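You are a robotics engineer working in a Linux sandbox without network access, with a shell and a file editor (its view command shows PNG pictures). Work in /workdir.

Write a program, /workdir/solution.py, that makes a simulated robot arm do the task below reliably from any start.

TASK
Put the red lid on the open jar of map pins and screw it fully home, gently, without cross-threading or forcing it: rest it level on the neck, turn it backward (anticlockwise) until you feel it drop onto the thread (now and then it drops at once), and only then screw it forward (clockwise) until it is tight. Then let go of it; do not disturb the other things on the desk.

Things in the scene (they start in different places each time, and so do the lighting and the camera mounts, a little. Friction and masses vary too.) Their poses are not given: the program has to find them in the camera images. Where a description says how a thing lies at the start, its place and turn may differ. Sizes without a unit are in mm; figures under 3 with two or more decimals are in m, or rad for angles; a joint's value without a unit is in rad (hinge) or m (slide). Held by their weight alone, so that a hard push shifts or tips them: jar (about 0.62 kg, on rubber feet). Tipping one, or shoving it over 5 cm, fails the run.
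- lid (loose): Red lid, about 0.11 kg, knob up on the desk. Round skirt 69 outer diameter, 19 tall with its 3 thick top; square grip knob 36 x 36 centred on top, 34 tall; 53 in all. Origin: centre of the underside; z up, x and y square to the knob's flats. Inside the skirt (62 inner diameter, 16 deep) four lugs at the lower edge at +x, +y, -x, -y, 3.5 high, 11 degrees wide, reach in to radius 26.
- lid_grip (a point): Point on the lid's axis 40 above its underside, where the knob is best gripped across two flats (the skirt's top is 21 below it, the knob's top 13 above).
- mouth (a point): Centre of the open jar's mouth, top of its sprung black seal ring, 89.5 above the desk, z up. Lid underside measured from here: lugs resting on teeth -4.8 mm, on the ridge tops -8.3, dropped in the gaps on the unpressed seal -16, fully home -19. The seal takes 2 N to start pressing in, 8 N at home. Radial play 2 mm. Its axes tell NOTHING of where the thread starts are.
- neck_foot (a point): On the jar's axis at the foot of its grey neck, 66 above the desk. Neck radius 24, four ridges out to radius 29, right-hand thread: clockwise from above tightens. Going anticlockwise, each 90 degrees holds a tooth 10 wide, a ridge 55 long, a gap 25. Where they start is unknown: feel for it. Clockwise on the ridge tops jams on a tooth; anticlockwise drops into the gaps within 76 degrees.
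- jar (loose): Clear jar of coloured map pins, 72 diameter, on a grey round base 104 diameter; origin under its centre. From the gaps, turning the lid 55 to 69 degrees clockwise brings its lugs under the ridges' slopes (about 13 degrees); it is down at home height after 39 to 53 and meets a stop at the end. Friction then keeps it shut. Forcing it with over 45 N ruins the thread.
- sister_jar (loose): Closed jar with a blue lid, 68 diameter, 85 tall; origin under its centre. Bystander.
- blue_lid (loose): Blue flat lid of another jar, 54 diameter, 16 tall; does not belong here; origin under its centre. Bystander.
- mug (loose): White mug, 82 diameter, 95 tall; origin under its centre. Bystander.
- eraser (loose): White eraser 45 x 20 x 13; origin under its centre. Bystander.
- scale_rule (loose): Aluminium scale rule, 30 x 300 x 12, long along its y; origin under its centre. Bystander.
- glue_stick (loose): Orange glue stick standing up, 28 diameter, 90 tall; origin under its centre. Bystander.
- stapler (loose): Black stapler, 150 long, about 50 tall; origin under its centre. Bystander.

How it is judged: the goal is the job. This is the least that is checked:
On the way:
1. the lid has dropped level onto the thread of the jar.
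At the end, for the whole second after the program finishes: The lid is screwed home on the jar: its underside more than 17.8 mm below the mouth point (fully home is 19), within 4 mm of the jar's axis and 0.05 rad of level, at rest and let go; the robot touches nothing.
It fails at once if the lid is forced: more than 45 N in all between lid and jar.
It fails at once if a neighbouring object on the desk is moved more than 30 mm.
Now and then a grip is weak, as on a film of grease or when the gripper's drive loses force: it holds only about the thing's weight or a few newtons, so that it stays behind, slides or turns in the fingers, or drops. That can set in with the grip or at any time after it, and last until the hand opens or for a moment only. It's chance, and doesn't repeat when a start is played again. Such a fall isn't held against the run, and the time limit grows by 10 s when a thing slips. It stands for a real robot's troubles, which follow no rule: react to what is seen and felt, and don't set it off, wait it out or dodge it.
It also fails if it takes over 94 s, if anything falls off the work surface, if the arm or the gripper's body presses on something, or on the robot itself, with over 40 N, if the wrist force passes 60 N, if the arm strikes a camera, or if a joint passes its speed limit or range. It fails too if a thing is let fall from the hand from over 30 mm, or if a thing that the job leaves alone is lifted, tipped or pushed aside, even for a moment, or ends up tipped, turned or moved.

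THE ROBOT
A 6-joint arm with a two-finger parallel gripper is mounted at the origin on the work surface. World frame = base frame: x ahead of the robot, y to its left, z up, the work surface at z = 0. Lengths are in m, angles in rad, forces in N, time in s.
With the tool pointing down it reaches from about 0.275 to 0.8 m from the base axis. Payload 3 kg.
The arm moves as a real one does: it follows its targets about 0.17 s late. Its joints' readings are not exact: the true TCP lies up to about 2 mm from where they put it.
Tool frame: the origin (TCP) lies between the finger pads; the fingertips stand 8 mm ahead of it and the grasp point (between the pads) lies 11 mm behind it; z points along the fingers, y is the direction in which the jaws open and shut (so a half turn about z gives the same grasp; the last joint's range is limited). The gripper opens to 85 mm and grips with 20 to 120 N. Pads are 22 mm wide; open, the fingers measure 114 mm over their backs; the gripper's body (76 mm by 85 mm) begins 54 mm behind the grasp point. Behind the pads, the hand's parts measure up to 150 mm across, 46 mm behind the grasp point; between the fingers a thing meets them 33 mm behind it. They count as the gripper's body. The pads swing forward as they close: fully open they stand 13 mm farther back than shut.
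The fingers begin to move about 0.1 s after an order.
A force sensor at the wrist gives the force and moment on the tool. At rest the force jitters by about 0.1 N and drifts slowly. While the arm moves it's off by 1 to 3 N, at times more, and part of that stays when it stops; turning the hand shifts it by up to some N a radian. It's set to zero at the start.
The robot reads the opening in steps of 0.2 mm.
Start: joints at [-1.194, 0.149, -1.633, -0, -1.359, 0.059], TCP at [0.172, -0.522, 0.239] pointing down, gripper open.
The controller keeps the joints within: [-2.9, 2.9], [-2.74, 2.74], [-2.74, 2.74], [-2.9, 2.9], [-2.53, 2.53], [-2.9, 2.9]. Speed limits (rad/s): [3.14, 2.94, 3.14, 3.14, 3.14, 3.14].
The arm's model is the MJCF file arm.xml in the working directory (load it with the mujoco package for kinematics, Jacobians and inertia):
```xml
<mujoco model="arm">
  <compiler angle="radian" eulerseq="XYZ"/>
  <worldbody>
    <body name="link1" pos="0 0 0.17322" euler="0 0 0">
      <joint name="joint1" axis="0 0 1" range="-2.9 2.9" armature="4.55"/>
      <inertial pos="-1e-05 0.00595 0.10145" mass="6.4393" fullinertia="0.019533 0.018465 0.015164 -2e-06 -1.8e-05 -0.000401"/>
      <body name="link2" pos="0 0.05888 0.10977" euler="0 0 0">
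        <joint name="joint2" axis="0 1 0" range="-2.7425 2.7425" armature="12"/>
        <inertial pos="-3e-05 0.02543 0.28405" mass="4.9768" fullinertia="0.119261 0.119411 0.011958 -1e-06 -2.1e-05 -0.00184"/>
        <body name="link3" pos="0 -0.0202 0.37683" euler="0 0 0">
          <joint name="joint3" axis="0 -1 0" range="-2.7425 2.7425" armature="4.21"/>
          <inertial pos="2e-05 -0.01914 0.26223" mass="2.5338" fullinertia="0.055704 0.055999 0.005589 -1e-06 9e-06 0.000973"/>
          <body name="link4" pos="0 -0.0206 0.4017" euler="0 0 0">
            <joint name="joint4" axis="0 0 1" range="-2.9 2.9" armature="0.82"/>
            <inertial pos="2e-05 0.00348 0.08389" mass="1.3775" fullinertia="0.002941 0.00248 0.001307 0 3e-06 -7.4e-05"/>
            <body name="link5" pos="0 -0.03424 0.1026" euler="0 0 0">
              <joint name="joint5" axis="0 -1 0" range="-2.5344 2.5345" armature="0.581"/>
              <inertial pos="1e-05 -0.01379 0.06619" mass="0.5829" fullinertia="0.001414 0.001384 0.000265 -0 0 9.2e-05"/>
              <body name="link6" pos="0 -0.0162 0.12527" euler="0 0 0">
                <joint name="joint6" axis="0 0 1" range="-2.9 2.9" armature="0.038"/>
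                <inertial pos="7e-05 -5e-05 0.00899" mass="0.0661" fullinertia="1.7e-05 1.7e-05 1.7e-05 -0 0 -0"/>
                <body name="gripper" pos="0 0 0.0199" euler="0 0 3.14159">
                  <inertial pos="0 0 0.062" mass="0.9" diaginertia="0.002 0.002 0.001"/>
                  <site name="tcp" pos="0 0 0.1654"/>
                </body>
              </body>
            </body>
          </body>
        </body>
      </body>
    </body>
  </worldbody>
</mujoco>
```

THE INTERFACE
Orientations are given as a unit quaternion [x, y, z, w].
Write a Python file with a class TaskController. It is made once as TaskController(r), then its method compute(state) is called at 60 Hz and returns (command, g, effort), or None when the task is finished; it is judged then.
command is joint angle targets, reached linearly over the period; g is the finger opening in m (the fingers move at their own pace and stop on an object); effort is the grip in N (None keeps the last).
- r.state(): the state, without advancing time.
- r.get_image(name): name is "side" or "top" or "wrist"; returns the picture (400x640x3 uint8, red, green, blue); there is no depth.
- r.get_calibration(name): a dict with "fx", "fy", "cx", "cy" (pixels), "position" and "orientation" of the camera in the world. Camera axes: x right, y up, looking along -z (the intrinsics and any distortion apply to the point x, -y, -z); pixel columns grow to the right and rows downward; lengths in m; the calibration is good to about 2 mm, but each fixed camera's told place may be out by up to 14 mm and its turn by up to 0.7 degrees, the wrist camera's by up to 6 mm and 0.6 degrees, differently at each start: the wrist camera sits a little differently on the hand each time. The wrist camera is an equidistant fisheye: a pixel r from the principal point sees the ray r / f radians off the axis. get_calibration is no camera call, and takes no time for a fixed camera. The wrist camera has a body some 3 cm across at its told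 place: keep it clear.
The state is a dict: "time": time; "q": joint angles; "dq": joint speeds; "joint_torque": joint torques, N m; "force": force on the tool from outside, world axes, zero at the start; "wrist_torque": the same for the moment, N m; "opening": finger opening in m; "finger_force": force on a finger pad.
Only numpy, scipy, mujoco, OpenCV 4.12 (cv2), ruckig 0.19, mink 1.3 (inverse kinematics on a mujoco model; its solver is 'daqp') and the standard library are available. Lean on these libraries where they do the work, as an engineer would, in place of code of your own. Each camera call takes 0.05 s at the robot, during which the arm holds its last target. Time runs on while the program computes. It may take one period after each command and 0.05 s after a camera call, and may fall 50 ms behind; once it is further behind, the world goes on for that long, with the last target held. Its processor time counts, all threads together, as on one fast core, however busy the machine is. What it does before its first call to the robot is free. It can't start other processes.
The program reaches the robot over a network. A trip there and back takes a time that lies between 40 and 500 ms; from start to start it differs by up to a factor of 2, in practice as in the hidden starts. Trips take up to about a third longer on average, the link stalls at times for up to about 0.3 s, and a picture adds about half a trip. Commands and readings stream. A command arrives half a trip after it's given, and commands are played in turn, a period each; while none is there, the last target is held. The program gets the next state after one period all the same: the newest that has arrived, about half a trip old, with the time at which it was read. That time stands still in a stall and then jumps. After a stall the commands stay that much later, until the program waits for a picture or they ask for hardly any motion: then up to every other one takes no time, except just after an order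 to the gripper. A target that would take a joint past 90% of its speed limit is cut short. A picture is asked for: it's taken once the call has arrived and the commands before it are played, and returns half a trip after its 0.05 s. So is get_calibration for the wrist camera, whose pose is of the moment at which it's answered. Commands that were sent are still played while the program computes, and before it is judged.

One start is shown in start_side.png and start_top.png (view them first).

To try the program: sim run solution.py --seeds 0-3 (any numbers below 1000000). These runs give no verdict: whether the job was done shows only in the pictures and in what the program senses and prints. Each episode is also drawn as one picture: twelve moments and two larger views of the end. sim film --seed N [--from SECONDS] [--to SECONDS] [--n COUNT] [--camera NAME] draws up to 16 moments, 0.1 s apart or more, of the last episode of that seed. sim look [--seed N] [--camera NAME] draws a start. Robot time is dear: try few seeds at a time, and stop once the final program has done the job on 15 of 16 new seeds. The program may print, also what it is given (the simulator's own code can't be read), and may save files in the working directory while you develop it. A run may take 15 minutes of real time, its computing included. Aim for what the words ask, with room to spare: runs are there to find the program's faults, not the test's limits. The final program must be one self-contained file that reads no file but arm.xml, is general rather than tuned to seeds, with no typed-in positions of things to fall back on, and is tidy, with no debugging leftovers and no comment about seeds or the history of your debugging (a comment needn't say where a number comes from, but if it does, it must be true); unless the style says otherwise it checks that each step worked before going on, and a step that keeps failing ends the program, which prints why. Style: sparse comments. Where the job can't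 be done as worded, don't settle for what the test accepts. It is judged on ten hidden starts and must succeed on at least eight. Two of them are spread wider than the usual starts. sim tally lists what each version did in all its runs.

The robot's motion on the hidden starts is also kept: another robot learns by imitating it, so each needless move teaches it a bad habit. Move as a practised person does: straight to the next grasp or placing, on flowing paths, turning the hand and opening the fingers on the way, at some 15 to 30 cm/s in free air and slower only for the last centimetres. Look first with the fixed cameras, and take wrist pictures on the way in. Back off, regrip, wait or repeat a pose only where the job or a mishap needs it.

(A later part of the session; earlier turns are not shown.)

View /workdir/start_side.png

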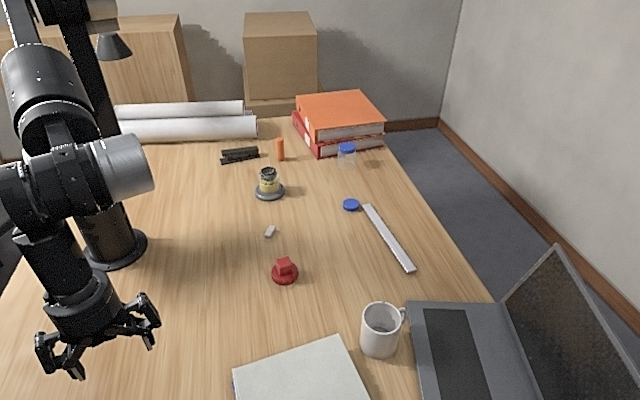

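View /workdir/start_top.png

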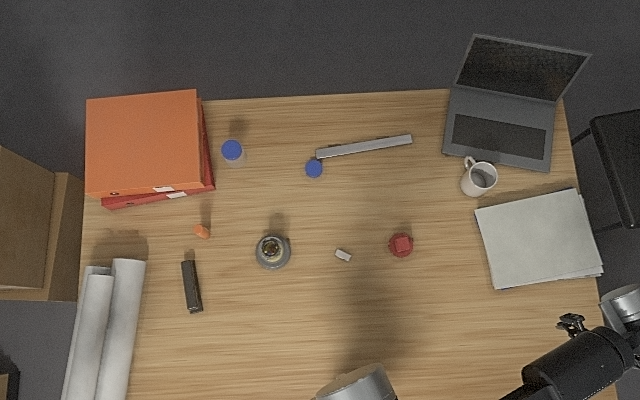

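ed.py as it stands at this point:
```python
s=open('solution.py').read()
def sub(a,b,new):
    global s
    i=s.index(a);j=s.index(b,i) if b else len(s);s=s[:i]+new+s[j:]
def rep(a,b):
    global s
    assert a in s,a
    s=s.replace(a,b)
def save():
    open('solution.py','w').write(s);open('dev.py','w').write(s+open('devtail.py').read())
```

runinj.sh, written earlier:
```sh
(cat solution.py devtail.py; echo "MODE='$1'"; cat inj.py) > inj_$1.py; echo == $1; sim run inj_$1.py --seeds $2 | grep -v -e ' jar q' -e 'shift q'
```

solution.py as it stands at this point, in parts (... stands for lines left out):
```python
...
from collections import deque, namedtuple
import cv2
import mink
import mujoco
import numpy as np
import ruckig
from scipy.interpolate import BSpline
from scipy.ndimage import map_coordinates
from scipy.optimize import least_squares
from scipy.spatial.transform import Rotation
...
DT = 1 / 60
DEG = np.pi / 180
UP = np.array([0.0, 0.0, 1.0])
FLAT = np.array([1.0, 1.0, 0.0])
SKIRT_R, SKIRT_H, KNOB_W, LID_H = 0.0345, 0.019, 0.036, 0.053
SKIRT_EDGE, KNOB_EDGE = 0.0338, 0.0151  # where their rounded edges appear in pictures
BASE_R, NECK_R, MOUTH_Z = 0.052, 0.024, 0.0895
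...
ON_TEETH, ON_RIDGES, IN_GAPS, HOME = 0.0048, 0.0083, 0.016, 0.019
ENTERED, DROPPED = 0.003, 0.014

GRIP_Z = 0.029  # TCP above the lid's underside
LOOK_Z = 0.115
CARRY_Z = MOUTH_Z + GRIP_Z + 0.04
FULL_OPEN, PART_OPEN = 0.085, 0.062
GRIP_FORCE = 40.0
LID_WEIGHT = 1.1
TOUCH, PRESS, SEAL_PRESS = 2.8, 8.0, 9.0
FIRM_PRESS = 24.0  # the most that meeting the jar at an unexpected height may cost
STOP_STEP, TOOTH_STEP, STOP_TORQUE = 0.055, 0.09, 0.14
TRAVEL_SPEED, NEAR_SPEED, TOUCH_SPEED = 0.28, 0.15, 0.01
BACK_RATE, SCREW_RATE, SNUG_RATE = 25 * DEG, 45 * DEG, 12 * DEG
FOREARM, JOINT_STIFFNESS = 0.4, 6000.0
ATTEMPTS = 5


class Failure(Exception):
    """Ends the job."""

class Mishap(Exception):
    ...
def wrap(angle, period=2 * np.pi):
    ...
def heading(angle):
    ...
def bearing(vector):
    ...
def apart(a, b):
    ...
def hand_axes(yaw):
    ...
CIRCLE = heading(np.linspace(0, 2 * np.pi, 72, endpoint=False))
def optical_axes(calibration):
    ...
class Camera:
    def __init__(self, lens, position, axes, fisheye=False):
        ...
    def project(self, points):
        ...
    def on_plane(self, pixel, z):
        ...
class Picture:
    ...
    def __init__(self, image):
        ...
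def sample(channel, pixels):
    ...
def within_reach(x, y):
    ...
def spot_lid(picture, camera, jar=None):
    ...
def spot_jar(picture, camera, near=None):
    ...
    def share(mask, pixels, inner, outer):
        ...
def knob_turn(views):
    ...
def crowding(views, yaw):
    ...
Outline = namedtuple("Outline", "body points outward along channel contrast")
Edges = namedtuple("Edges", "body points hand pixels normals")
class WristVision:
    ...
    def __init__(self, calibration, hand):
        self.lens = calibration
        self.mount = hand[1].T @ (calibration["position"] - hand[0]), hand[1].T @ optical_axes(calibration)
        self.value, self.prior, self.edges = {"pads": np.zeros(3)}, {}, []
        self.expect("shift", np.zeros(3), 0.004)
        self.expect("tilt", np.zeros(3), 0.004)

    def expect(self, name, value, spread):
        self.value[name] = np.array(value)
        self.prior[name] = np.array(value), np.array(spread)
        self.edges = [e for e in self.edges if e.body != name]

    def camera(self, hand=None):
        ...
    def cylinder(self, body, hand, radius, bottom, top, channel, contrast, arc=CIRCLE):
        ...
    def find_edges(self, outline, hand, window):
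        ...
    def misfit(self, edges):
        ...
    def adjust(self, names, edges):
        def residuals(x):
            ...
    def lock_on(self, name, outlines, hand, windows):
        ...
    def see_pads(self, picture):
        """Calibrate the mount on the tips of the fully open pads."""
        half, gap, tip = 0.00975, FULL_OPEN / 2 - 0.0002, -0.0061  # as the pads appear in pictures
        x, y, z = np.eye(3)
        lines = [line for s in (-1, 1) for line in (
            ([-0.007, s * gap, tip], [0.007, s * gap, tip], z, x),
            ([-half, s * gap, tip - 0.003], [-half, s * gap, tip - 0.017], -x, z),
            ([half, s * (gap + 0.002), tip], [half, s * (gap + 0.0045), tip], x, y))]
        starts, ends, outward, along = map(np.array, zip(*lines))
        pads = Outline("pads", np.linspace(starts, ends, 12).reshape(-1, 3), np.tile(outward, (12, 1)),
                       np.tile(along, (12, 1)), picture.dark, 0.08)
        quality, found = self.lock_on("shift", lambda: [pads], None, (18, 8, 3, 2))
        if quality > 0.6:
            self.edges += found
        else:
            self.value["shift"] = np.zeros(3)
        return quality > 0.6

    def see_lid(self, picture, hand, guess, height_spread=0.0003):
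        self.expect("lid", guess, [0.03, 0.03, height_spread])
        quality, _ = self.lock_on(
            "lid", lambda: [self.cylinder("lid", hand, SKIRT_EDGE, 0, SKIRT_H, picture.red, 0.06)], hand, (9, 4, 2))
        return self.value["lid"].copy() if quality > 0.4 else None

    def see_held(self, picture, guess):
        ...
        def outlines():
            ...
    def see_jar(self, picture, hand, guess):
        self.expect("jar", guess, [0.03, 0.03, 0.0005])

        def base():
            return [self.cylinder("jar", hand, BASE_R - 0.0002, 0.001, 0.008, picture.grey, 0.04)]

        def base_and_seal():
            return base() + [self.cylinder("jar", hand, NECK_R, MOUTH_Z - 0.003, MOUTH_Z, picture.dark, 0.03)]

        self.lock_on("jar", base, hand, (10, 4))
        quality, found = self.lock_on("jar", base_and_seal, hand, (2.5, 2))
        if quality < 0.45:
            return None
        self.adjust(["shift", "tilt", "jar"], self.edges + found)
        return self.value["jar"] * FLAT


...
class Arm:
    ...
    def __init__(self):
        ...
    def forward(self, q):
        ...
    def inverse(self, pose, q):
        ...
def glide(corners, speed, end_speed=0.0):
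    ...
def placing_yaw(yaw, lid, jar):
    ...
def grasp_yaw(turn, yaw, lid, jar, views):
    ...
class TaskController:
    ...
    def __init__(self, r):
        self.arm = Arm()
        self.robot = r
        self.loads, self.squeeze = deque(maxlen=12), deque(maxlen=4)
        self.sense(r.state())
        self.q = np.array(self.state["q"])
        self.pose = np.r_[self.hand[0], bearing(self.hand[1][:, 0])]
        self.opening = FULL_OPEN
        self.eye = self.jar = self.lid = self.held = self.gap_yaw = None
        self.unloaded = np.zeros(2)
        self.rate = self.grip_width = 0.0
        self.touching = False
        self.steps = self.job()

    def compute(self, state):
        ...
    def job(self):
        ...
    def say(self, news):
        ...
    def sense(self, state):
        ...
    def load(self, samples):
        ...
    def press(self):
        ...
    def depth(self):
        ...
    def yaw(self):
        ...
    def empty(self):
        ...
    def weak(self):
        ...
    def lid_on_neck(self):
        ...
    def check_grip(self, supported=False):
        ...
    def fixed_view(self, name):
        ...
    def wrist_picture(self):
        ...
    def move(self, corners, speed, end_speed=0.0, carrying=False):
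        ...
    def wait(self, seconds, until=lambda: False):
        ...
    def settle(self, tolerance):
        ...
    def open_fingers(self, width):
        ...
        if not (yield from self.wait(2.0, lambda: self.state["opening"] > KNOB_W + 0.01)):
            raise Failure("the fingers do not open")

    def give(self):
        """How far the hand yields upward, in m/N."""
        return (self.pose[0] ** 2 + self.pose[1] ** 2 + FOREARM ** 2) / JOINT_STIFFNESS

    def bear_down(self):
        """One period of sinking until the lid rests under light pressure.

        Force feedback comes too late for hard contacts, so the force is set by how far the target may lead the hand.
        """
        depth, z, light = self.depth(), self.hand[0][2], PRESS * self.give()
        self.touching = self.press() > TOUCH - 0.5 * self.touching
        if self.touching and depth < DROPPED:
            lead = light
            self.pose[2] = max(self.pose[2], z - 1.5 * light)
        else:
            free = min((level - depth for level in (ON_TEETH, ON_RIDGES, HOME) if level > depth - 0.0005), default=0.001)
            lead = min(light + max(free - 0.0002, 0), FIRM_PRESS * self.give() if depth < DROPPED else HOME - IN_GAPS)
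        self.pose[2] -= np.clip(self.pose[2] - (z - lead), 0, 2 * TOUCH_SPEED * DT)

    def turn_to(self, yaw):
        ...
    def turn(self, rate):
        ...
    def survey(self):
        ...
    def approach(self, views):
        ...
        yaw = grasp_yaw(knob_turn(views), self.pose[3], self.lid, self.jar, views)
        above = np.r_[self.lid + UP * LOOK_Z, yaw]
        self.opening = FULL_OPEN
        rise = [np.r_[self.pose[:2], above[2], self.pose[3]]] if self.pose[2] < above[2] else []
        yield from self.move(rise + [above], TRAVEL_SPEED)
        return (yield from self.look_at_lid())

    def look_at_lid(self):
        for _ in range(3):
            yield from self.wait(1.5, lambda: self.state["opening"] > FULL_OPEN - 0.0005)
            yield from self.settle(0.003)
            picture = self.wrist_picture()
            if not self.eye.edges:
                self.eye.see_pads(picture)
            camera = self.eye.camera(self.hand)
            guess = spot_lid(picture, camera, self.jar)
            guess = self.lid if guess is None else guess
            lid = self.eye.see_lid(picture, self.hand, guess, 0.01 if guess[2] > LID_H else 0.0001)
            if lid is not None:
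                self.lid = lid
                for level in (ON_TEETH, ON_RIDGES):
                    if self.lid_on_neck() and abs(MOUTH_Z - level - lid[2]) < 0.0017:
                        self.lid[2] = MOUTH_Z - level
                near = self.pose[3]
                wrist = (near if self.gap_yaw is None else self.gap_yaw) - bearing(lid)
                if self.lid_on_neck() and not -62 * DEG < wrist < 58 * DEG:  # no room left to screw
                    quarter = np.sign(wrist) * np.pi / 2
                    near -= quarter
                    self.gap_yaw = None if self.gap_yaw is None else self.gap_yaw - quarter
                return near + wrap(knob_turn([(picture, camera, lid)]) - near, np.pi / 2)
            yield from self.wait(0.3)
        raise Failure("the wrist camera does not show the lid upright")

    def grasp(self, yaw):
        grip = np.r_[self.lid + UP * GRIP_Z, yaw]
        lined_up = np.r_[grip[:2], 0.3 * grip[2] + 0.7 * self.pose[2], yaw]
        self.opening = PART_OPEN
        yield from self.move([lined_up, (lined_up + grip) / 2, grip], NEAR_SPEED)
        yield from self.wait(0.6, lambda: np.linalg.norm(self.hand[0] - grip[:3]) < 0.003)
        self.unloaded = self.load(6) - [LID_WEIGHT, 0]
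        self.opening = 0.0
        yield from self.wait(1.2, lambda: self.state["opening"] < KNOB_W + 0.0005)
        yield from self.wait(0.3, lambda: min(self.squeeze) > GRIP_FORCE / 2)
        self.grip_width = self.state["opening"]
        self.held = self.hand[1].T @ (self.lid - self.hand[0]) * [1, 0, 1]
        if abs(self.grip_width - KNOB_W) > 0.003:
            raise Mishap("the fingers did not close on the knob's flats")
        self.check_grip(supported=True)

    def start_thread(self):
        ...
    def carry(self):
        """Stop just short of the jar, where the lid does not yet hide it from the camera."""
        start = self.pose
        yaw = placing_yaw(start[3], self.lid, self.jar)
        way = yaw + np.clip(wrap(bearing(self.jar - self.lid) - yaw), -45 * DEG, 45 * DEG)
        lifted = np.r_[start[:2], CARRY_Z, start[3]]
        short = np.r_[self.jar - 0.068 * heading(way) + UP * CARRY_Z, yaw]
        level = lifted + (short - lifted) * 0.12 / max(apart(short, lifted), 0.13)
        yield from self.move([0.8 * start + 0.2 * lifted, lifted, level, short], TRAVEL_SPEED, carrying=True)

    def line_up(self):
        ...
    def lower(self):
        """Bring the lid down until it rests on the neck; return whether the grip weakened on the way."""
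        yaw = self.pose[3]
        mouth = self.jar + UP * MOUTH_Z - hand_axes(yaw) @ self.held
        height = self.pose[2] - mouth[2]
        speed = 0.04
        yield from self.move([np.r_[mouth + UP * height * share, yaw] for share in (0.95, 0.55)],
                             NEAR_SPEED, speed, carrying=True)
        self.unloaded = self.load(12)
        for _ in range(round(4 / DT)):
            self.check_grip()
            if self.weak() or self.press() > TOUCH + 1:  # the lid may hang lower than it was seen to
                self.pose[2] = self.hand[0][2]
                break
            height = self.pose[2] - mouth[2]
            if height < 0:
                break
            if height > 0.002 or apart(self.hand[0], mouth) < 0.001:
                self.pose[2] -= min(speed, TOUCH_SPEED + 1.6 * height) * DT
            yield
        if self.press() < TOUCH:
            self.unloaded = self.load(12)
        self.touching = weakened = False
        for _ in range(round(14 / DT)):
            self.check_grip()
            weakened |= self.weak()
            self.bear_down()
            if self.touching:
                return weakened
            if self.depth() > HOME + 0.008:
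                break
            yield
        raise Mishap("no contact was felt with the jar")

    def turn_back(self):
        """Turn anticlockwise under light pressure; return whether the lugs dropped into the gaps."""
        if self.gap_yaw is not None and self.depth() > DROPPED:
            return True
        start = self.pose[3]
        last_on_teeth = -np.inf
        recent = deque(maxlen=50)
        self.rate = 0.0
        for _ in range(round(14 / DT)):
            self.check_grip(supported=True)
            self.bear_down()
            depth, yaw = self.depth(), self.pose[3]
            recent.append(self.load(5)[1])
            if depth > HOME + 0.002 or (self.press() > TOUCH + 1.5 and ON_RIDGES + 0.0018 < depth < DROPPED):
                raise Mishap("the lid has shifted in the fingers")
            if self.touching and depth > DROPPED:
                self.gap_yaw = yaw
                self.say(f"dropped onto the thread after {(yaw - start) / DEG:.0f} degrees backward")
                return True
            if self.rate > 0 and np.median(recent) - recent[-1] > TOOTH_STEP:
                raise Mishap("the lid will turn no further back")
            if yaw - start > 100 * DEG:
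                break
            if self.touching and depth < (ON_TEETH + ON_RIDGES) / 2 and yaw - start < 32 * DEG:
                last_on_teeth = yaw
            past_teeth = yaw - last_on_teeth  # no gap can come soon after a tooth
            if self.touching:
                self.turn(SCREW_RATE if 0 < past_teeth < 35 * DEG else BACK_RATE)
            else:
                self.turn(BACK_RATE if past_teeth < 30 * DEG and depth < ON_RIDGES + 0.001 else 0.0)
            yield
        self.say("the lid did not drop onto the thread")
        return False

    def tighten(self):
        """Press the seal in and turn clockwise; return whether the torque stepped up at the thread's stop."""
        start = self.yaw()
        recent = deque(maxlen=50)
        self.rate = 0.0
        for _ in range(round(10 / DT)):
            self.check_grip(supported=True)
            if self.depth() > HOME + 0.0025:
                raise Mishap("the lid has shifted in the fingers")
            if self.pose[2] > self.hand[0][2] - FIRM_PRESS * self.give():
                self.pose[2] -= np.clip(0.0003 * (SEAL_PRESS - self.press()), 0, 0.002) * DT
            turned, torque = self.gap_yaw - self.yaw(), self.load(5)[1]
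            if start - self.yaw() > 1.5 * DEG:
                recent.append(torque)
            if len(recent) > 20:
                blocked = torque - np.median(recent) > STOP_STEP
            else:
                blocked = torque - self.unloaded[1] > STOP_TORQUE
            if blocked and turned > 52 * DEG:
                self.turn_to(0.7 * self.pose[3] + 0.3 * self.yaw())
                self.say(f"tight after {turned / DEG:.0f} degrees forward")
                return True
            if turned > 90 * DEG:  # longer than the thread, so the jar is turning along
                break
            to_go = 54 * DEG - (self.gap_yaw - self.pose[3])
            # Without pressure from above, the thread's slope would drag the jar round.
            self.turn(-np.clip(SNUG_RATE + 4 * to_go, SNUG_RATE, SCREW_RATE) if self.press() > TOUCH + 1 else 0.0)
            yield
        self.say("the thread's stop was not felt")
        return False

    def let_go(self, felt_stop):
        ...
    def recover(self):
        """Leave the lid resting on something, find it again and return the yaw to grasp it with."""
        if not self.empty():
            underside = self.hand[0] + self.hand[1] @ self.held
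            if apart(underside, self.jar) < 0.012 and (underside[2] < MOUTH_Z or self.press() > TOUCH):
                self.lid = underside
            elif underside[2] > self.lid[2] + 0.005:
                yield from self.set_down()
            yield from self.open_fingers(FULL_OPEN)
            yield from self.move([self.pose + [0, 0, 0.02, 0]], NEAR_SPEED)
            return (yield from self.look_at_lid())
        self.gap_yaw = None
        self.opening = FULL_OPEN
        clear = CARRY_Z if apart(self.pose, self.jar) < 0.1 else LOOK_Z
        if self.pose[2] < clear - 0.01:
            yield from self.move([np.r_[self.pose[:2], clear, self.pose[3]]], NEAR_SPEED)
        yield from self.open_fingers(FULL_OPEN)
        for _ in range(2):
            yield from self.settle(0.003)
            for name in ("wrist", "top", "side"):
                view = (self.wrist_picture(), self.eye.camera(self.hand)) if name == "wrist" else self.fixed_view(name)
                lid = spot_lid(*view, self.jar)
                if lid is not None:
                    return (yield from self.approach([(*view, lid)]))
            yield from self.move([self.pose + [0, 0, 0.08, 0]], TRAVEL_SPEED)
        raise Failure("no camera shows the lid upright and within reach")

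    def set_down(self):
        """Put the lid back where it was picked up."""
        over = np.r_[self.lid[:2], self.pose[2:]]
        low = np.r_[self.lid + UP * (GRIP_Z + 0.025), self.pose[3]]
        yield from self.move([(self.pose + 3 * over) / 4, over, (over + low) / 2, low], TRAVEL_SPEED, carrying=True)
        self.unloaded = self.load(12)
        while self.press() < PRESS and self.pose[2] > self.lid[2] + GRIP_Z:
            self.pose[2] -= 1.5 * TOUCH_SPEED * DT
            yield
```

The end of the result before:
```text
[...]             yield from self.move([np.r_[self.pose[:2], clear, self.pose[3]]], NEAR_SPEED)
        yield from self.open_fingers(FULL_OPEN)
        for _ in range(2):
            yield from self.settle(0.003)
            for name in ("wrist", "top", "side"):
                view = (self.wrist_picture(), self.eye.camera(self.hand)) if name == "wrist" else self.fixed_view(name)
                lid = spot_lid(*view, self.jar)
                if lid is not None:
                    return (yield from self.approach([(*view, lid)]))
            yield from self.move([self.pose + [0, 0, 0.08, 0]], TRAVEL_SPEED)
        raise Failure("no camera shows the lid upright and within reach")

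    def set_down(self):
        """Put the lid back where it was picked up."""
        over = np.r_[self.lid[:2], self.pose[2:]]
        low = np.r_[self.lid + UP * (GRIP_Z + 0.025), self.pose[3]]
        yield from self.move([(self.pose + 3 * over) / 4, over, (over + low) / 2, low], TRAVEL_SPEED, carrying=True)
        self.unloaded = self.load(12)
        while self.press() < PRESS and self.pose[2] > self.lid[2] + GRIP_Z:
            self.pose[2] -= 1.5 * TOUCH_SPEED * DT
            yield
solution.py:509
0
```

```bash
cd /workdir; python - <<'E'
from ed import *
sub('''        self.unloaded = self.load(12)
        for _ in range(round(4 / DT)):''','''        for _ in range(round(14 / DT)):
            self.check_grip()
            weakened''','''        self.unloaded = self.load(12)
        wary = weakened = False
        for _ in range(round(10 / DT)):
            self.check_grip()
            weakened |= self.weak()
            wary |= weakened or self.press() > TOUCH + 1  # the lid may hang lower than it was seen to
            height = self.pose[2] - mouth[2]
            if height > 0.002 or apart(self.hand[0], mouth) < 0.001:
                self.pose[2] -= min(speed, TOUCH_SPEED + 1.6 * height) * DT
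            if wary:
                self.pose[2] = max(self.pose[2], self.lowest())
            if self.pose[2] < mouth[2] or self.press() > PRESS:
                break
            yield
        if self.press() <= PRESS:
            self.unloaded = self.load(12)
''')
rep('''    def bear_down''','''    def lowest(self):
        """The lowest target that cannot press harder than firmly."""
        return self.hand[0][2] - FIRM_PRESS * self.give()

    def bear_down''')
rep("if self.pose[2] > self.hand[0][2] - FIRM_PRESS * self.give():","if self.pose[2] > self.lowest():")
rep("TOUCH, PRESS, SEAL_PRESS = 2.8, 8.0, 9.0\nFIRM_PRESS = 24.0  # the most that meeting the jar at an unexpected height may cost","TOUCH, PRESS, SEAL_PRESS, FIRM_PRESS = 2.8, 8.0, 9.0, 24.0  # N")
rep("0.055, 0.09, 0.14","0.055, 0.09, 0.14  # N m")
rep("0.4, 6000.0","0.4, 6000.0  # m, N m/rad")
rep('''            free = min((level - depth for level in (ON_TEETH, ON_RIDGES, HOME) if level > depth - 0.0005), default=0.001)
''','''            ahead = [level - depth for level in (ON_TEETH, ON_RIDGES, HOME) if level > depth - 0.0005]
            free = min(ahead, default=0.001)
''')
rep("(underside[2] < MOUTH_Z or self.press() > TOUCH)","(underside[2] < MOUTH_Z or self.touching)")
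rep('''        start = self.pose
        yaw = placing''','''        self.touching = False
        start = self.pose
        yaw = placing''')
sub('''        while self.press() < PRESS and self.pose[2] > self.lid''',None,'''        for _ in range(round(8 / DT)):
            if self.press() > PRESS or self.pose[2] < self.lid[2] + GRIP_Z:
                return
            self.pose[2] = max(self.pose[2] - 2 * TOUCH_SPEED * DT, min(self.pose[2], self.lowest()))
            yield
''')
rep('''        self.edges = [e for e in self.edges if e.body != name]
''','')
rep('''self.value, self.prior, self.edges = {"pads": np.zeros(3)}, {}, []''','''self.value, self.prior, self.pad_edges = {"pads": np.zeros(3)}, {}, []''')
rep('''            self.edges += found
        else:
            self.value["shift"] = np.zeros(3)
        return quality > 0.6
''','''            self.pad_edges = found
        else:
            self.value["shift"] = np.zeros(3)
''')
rep("self.edges + found","self.pad_edges + found")
rep("height_spread=0.0003","height_spread")
sub("    def look_at_lid","    def grasp(",'''    def look_at_lid(self):
        """Locate the resting lid with the wrist camera; return the yaw to grasp it with."""
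        for _ in range(3):
            yield from self.wait(1.5, lambda: self.state["opening"] > FULL_OPEN - 0.0005)
            yield from self.settle(0.003)
            picture = self.wrist_picture()
            if not self.eye.pad_edges:
                self.eye.see_pads(picture)
            camera = self.eye.camera(self.hand)
            guess = spot_lid(picture, camera, self.jar)
            guess = self.lid if guess is None else guess
            lid = self.eye.see_lid(picture, self.hand, guess, 0.01 if guess[2] > LID_H else 0.0001)
            if lid is not None and self.eye.pad_edges:
                break
            higher = self.pose + [0, 0, 0.03, 0]
            yield from self.move([higher, higher + np.r_[0.02 * heading(self.pose[3]), 0]], NEAR_SPEED)
        else:
            raise Failure("the wrist camera does not show both the finger pads and an upright lid")
        self.lid, near = lid, self.pose[3]
        if self.lid_on_neck():
            for level in (ON_TEETH, ON_RIDGES):
                if abs(MOUTH_Z - level - lid[2]) < 0.0017:
                    lid[2] = MOUTH_Z - level
            wrist = (near if self.gap_yaw is None else self.gap_yaw) - bearing(lid)
            if not -62 * DEG < wrist < 58 * DEG:  # no room left to screw
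                quarter = np.sign(wrist) * np.pi / 2
                near -= quarter
                self.gap_yaw = None if self.gap_yaw is None else self.gap_yaw - quarter
        return near + wrap(knob_turn([(picture, camera, lid)]) - near, np.pi / 2)

''')
save()
E
cat >> inj.py <<'E'
if MODE == 'crooked':
    _h = WristVision.see_held
    def sh(s, *a):
        s.n = getattr(s, 'n', 0) + 1
        return None if s.n == 1 else _h(s, *a)
    WristVision.see_held = sh
    _j = WristVision.see_jar
    def sj(s, *a):
        s.m = getattr(s, 'm', 0) + 1
        return _j(s, *a) + ([.004, .002, 0] if s.m == 2 else 0)
    WristVision.see_jar = sj
E
for a in "dropnear 4" "crooked 2"; do bash runinj.sh $a; done; sim run solution.py --seeds 200-203
```

```text
== dropnear
seed 4: ran (21.6 s, 0.06 s of it while the program computed)
  peaks (forces smoothed over 0.04 s; joint_speed as a share of its limit): {'wrist_N': 14.72, 'joint_speed': 0.37}
  printed:
        lid q=0.79 [599.58 105.44   0.02] prior [597.54 102.15  -0.  ]
        held q=0.90 [ 0.85  0.13 29.  ] prior [ 0.2   0.   29.71]
    9.6 s: the lid slid in the fingers and may not be level
        lid q=0.69 [493.51 -78.28  85.56] prior [493.36 -79.55  81.2 ]
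    16.4 s: dropped onto the thread after 74 degrees backward
    18.9 s: tight after 63 degrees forward
        lid q=0.58 [494.34 -77.43  70.86] prior [492.97 -77.23  69.63]
    19.4 s: the lid is 18.6 mm below the mouth
    log 258618
       peakF {'lower': 5.2, 'turn_back': 9.6, 'tighten': 8.9}
seed 4 drawn, picture: /workdir/pics/film_36_4.png
1 run
== crooked
seed 2: ran (33.98 s, 0.06 s of it while the program computed)
  peaks (forces smoothed over 0.04 s; joint_speed as a share of its limit): {'wrist_N': 14.63, 'joint_speed': 0.25}
  printed:
        lid q=0.78 [510.82 125.32  -0.  ] prior [512.9 122.1   0. ]
    7.7 s: the lid hangs crooked in the fingers
        lid q=0.74 [511.34 125.49   0.01] prior [512.59 122.2   -0.  ]
        held q=0.96 [-0.36  0.04 29.24] prior [-0.18  0.   29.38]
    20.1 s: the lid caught on the rim
        held q=0.96 [-0.35  0.08 29.2 ] prior [-0.43  0.02 29.38]
    28.2 s: dropped onto the thread after 31 degrees backward
    30.9 s: tight after 64 degrees forward
        lid q=0.67 [496.32 -96.47  69.81] prior [495.02 -96.47  69.09]
    31.8 s: the lid is 19.7 mm below the mouth
    log 274363
       peakF {'lower': 2.8, 'turn_back': 8.5, 'tighten': 8.6}
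seed 2 drawn, picture: /workdir/pics/film_37_2.png
1 run
seed 200: ran (18.79 s, 0.06 s of it while the program computed)
  peaks (forces smoothed over 0.04 s; joint_speed as a share of its limit): {'wrist_N': 12.22, 'joint_speed': 0.25}
  printed:
    13.6 s: dropped onto the thread after 46 degrees backward
    16.0 s: tight after 59 degrees forward
    16.5 s: the lid is 19.5 mm below the mouth
seed 201: ran (20.15 s, 0.05 s of it while the program computed)
  peaks (forces smoothed over 0.04 s; joint_speed as a share of its limit): {'wrist_N': 14.05, 'joint_speed': 0.25}
  printed:
    14.6 s: dropped onto the thread after 81 degrees backward
    17.4 s: tight after 64 degrees forward
    18.0 s: the lid is 18.3 mm below the mouth
seed 202: ran (20.56 s, 0.06 s of it while the program computed)
  peaks (forces smoothed over 0.04 s; joint_speed as a share of its limit): {'wrist_N': 16.14, 'joint_speed': 0.25}
  printed:
    15.8 s: dropped onto the thread after 69 degrees backward
    17.9 s: tight after 59 degrees forward
    18.4 s: the lid is 19.5 mm below the mouth
seed 203: ran (20.34 s, 0.06 s of it while the program computed)
  peaks (forces smoothed over 0.04 s; joint_speed as a share of its limit): {'wrist_N': 18.48, 'joint_speed': 0.24}
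  printed:
    14.4 s: dropped onto the thread after 64 degrees backward
    17.4 s: tight after 65 degrees forward
    18.2 s: the lid is 19.3 mm below the mouth
seed 200 drawn, picture: /workdir/pics/film_41_200.png
seed 201 drawn, picture: /workdir/pics/film_41_201.png
seed 202 drawn, picture: /workdir/pics/film_41_202.png
seed 203 drawn, picture: /workdir/pics/film_41_203.png
4 run
```

```bash
cd /workdir; for s in 105 126 134 204-207 208-212; do sim run solution.py --seeds $s; done
```

```text
seed 105: ran (20.4 s, 0.05 s of it while the program computed)
  peaks (forces smoothed over 0.04 s; joint_speed as a share of its limit): {'wrist_N': 12.27, 'joint_speed': 0.25}
  printed:
    15.5 s: dropped onto the thread after 19 degrees backward
    17.7 s: tight after 59 degrees forward
    18.2 s: the lid is 18.6 mm below the mouth
seed 105 drawn, picture: /workdir/pics/film_42_105.png
1 run
seed 126: ran (24.45 s, 0.05 s of it while the program computed)
  peaks (forces smoothed over 0.04 s; joint_speed as a share of its limit): {'wrist_N': 17.43, 'joint_speed': 0.39}
  printed:
    13.3 s: the lid will turn no further back
    18.9 s: dropped onto the thread after 15 degrees backward
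    21.5 s: tight after 62 degrees forward
    22.3 s: the lid is 18.4 mm below the mouth
seed 126 drawn, picture: /workdir/pics/film_43_126.png
1 run
seed 134: ran (22.27 s, 0.05 s of it while the program computed)
  peaks (forces smoothed over 0.04 s; joint_speed as a share of its limit): {'wrist_N': 16.7, 'joint_speed': 0.25}
  printed:
    13.1 s: dropped onto the thread after 68 degrees backward
    15.8 s: tight after 66 degrees forward
    16.3 s: the lid did not stay down
    19.6 s: tight after 55 degrees forward
    20.1 s: the lid is 18.0 mm below the mouth
seed 134 drawn, picture: /workdir/pics/film_44_134.png
1 run
seed 204: ran (16.17 s, 0.05 s of it while the program computed)
  peaks (forces smoothed over 0.04 s; joint_speed as a share of its limit): {'wrist_N': 14.03, 'joint_speed': 0.25}
  printed:
    11.7 s: dropped onto the thread after 0 degrees backward
    13.4 s: tight after 54 degrees forward
    14.0 s: the lid is 20.0 mm below the mouth
seed 205: ran (22.9 s, 0.06 s of it while the program computed)
  peaks (forces smoothed over 0.04 s; joint_speed as a share of its limit): {'wrist_N': 11.9, 'joint_speed': 0.25}
  printed:
    6.2 s: the lid slipped out of the fingers
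    17.7 s: dropped onto the thread after 17 degrees backward
    20.0 s: tight after 60 degrees forward
    20.6 s: the lid is 18.8 mm below the mouth
seed 206: ran (19.24 s, 0.05 s of it while the program computed)
  peaks (forces smoothed over 0.04 s; joint_speed as a share of its limit): {'wrist_N': 9.9, 'joint_speed': 0.25}
  printed:
    13.8 s: dropped onto the thread after 64 degrees backward
    16.6 s: tight after 67 degrees forward
    17.1 s: the lid is 19.1 mm below the mouth
seed 207: ran (23.08 s, 0.06 s of it while the program computed)
  peaks (forces smoothed over 0.04 s; joint_speed as a share of its limit): {'wrist_N': 14.33, 'joint_speed': 0.25}
  printed:
    14.6 s: dropped onto the thread after 63 degrees backward
    16.6 s: the lid has shifted in the fingers
    20.3 s: tight after 59 degrees forward
    20.9 s: the lid is 18.2 mm below the mouth
seed 204 drawn, picture: /workdir/pics/film_48_204.png
seed 205 drawn, picture: /workdir/pics/film_48_205.png
seed 206 drawn, picture: /workdir/pics/film_48_206.png
seed 207 drawn, picture: /workdir/pics/film_48_207.png
4 run
seed 208: ran (19.46 s, 0.05 s of it while the program computed)
  peaks (forces smoothed over 0.04 s; joint_speed as a share of its limit): {'wrist_N': 17.62, 'joint_speed': 0.25}
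  printed:
    13.7 s: dropped onto the thread after 70 degrees backward
    16.6 s: tight after 64 degrees forward
    17.3 s: the lid is 18.3 mm below the mouth
seed 209: ran (21.89 s, 0.05 s of it while the program computed)
  peaks (forces smoothed over 0.04 s; joint_speed as a share of its limit): {'wrist_N': 9.29, 'joint_speed': 0.25}
  printed:
    16.4 s: dropped onto the thread after 52 degrees backward
    19.1 s: tight after 63 degrees forward
    19.7 s: the lid is 18.5 mm below the mouth
seed 210: ran (18.81 s, 0.05 s of it while the program computed)
  peaks (forces smoothed over 0.04 s; joint_speed as a share of its limit): {'wrist_N': 11.71, 'joint_speed': 0.24}
  printed:
    14.1 s: dropped onto the thread after 10 degrees backward
    16.2 s: tight after 58 degrees forward
    16.7 s: the lid is 19.3 mm below the mouth
seed 211: ran (20.17 s, 0.06 s of it while the program computed)
  peaks (forces smoothed over 0.04 s; joint_speed as a share of its limit): {'wrist_N': 11.51, 'joint_speed': 0.44}
  printed:
    14.5 s: dropped onto the thread after 77 degrees backward
    17.4 s: tight after 68 degrees forward
    18.0 s: the lid is 18.4 mm below the mouth
seed 212: ran (18.04 s, 0.05 s of it while the program computed)
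  peaks (forces smoothed over 0.04 s; joint_speed as a share of its limit): {'wrist_N': 11.21, 'joint_speed': 0.25}
  printed:
    13.1 s: dropped onto the thread after 0 degrees backward
    15.2 s: tight after 57 degrees forward
    15.7 s: the lid is 19.3 mm below the mouth
seed 208 drawn, picture: /workdir/pics/film_53_208.png
seed 209 drawn, picture: /workdir/pics/film_53_209.png
seed 210 drawn, picture: /workdir/pics/film_53_210.png
seed 211 drawn, picture: /workdir/pics/film_53_211.png
seed 212 drawn, picture: /workdir/pics/film_53_212.png
5 run
```

```bash
cd /workdir; sim tally | tail -4; rm -f data/r*.pkl; for s in 126 134 207; do sim run dev.py --seeds $s; done
```

View /workdir/pics/film_44_134.png

```text
version 19, inj_slid.py: 1 runs, on seeds 3; peak wrist force 16 N, highest fall 0 mm, largest shift of a thing to be left alone 0 mm
version 20, inj_dropnear.py: 1 runs, on seeds 4; peak wrist force 15 N, highest fall 12 mm, largest shift of a thing to be left alone 0 mm
version 21, inj_crooked.py: 1 runs, on seeds 2; peak wrist force 15 N, highest fall 0 mm, largest shift of a thing to be left alone 0 mm
version 22, solution.py as it stands: 16 runs, on seeds 105,126,134,200-212; peak wrist force 18 N, highest fall 0 mm, largest shift of a thing to be left alone 0 mm
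seed 126: ran (24.05 s, 0.06 s of it while the program computed)
  peaks (forces smoothed over 0.04 s; joint_speed as a share of its limit): {'wrist_N': 18.05, 'joint_speed': 0.39}
  printed:
        shift q=1.00 [2.32 1.29 0.13] prior [0. 0. 0.]
        lid q=0.76 [ 635.62 -306.08    0.03] prior [ 636.41 -309.54   -0.  ]
        jar q=0.62 [496.05 155.99   2.54] prior [496. 158.   0.]
        jar q=0.75 [496.18 156.15  -0.43] prior [496. 158.   0.]
        held q=0.82 [-0.76  0.31 28.16] prior [-0.36  0.   29.56]
    13.3 s: the lid will turn no further back
        lid q=0.75 [496.87 157.7   82.68] prior [496.73 159.92  81.2 ]
    18.8 s: dropped onto the thread after 13 degrees backward
    21.1 s: tight after 61 degrees forward
        lid q=0.64 [497.77 157.43  71.15] prior [496.53 157.62  69.  ]
    21.9 s: the lid is 18.3 mm below the mouth
    log 280897
       peakF {'lower': 2.6, 'turn_back': 16.4, 'tighten': 8.8}
seed 126 drawn, picture: /workdir/pics/film_54_126.png
1 run
seed 134: ran (29.33 s, 0.07 s of it while the program computed)
  peaks (forces smoothed over 0.04 s; joint_speed as a share of its limit): {'wrist_N': 15.27, 'joint_speed': 0.25}
  printed:
        shift q=1.00 [-2.06  3.38 -2.45] prior [0. 0. 0.]
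        lid q=0.76 [490.81 -46.91   0.02] prior [493.81 -46.82  -0.  ]
    5.9 s: the lid slipped out of the fingers
        lid q=0.71 [488.05 -45.75   0.01] prior [491.74 -44.76  -0.  ]
        jar q=0.67 [579.99  41.55   0.42] prior [580.  42.   0.]
        jar q=0.79 [579.89  41.06  -1.3 ] prior [580.  42.   0.]
        held q=0.94 [ 0.33  0.3  27.7 ] prior [-0.38 -0.   29.4 ]
    17.4 s: dropped onto the thread after 67 degrees backward
    19.9 s: tight after 63 degrees forward
        lid q=0.51 [580.56  42.04  71.75] prior [579.5   41.78  69.43]
    20.4 s: the lid did not stay down
        lid q=0.76 [580.53  41.85  72.33] prior [587.68  43.42  81.2 ]
    26.7 s: the thread's stop was not felt
        lid q=0.58 [580.75  41.16  70.97] prior [580.77  41.42  72.24]
    27.2 s: the lid is 18.5 mm below the mouth
    log 280029
       peakF {'lower': 2.3, 'turn_back': 8.4, 'tighten': 9.9}
seed 134 drawn, picture: /workdir/pics/film_55_134.png
1 run
seed 207: ran (20.36 s, 0.06 s of it while the program computed)
  peaks (forces smoothed over 0.04 s; joint_speed as a share of its limit): {'wrist_N': 14.46, 'joint_speed': 0.25}
  printed:
        shift q=1.00 [-4.11  2.75  1.03] prior [0. 0. 0.]
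        lid q=0.69 [569.68 101.43   0.03] prior [571.    98.52  -0.  ]
        jar q=0.88 [ 451.16 -186.79   -0.06] prior [ 452. -186.    0.]
        jar q=0.82 [ 450.97 -186.31   -1.16] prior [ 452. -186.    0.]
        held q=0.94 [ 0.25  0.25 28.29] prior [-0.22  0.   29.69]
    15.0 s: dropped onto the thread after 65 degrees backward
    17.6 s: tight after 60 degrees forward
        lid q=0.64 [ 451.66 -185.7    71.13] prior [ 450.88 -185.45   70.06]
    18.2 s: the lid is 18.4 mm below the mouth
    log 287185
       peakF {'lower': 2.2, 'turn_back': 10.9, 'tighten': 8.6}
seed 207 drawn, picture: /workdir/pics/film_56_207.png
1 run
```

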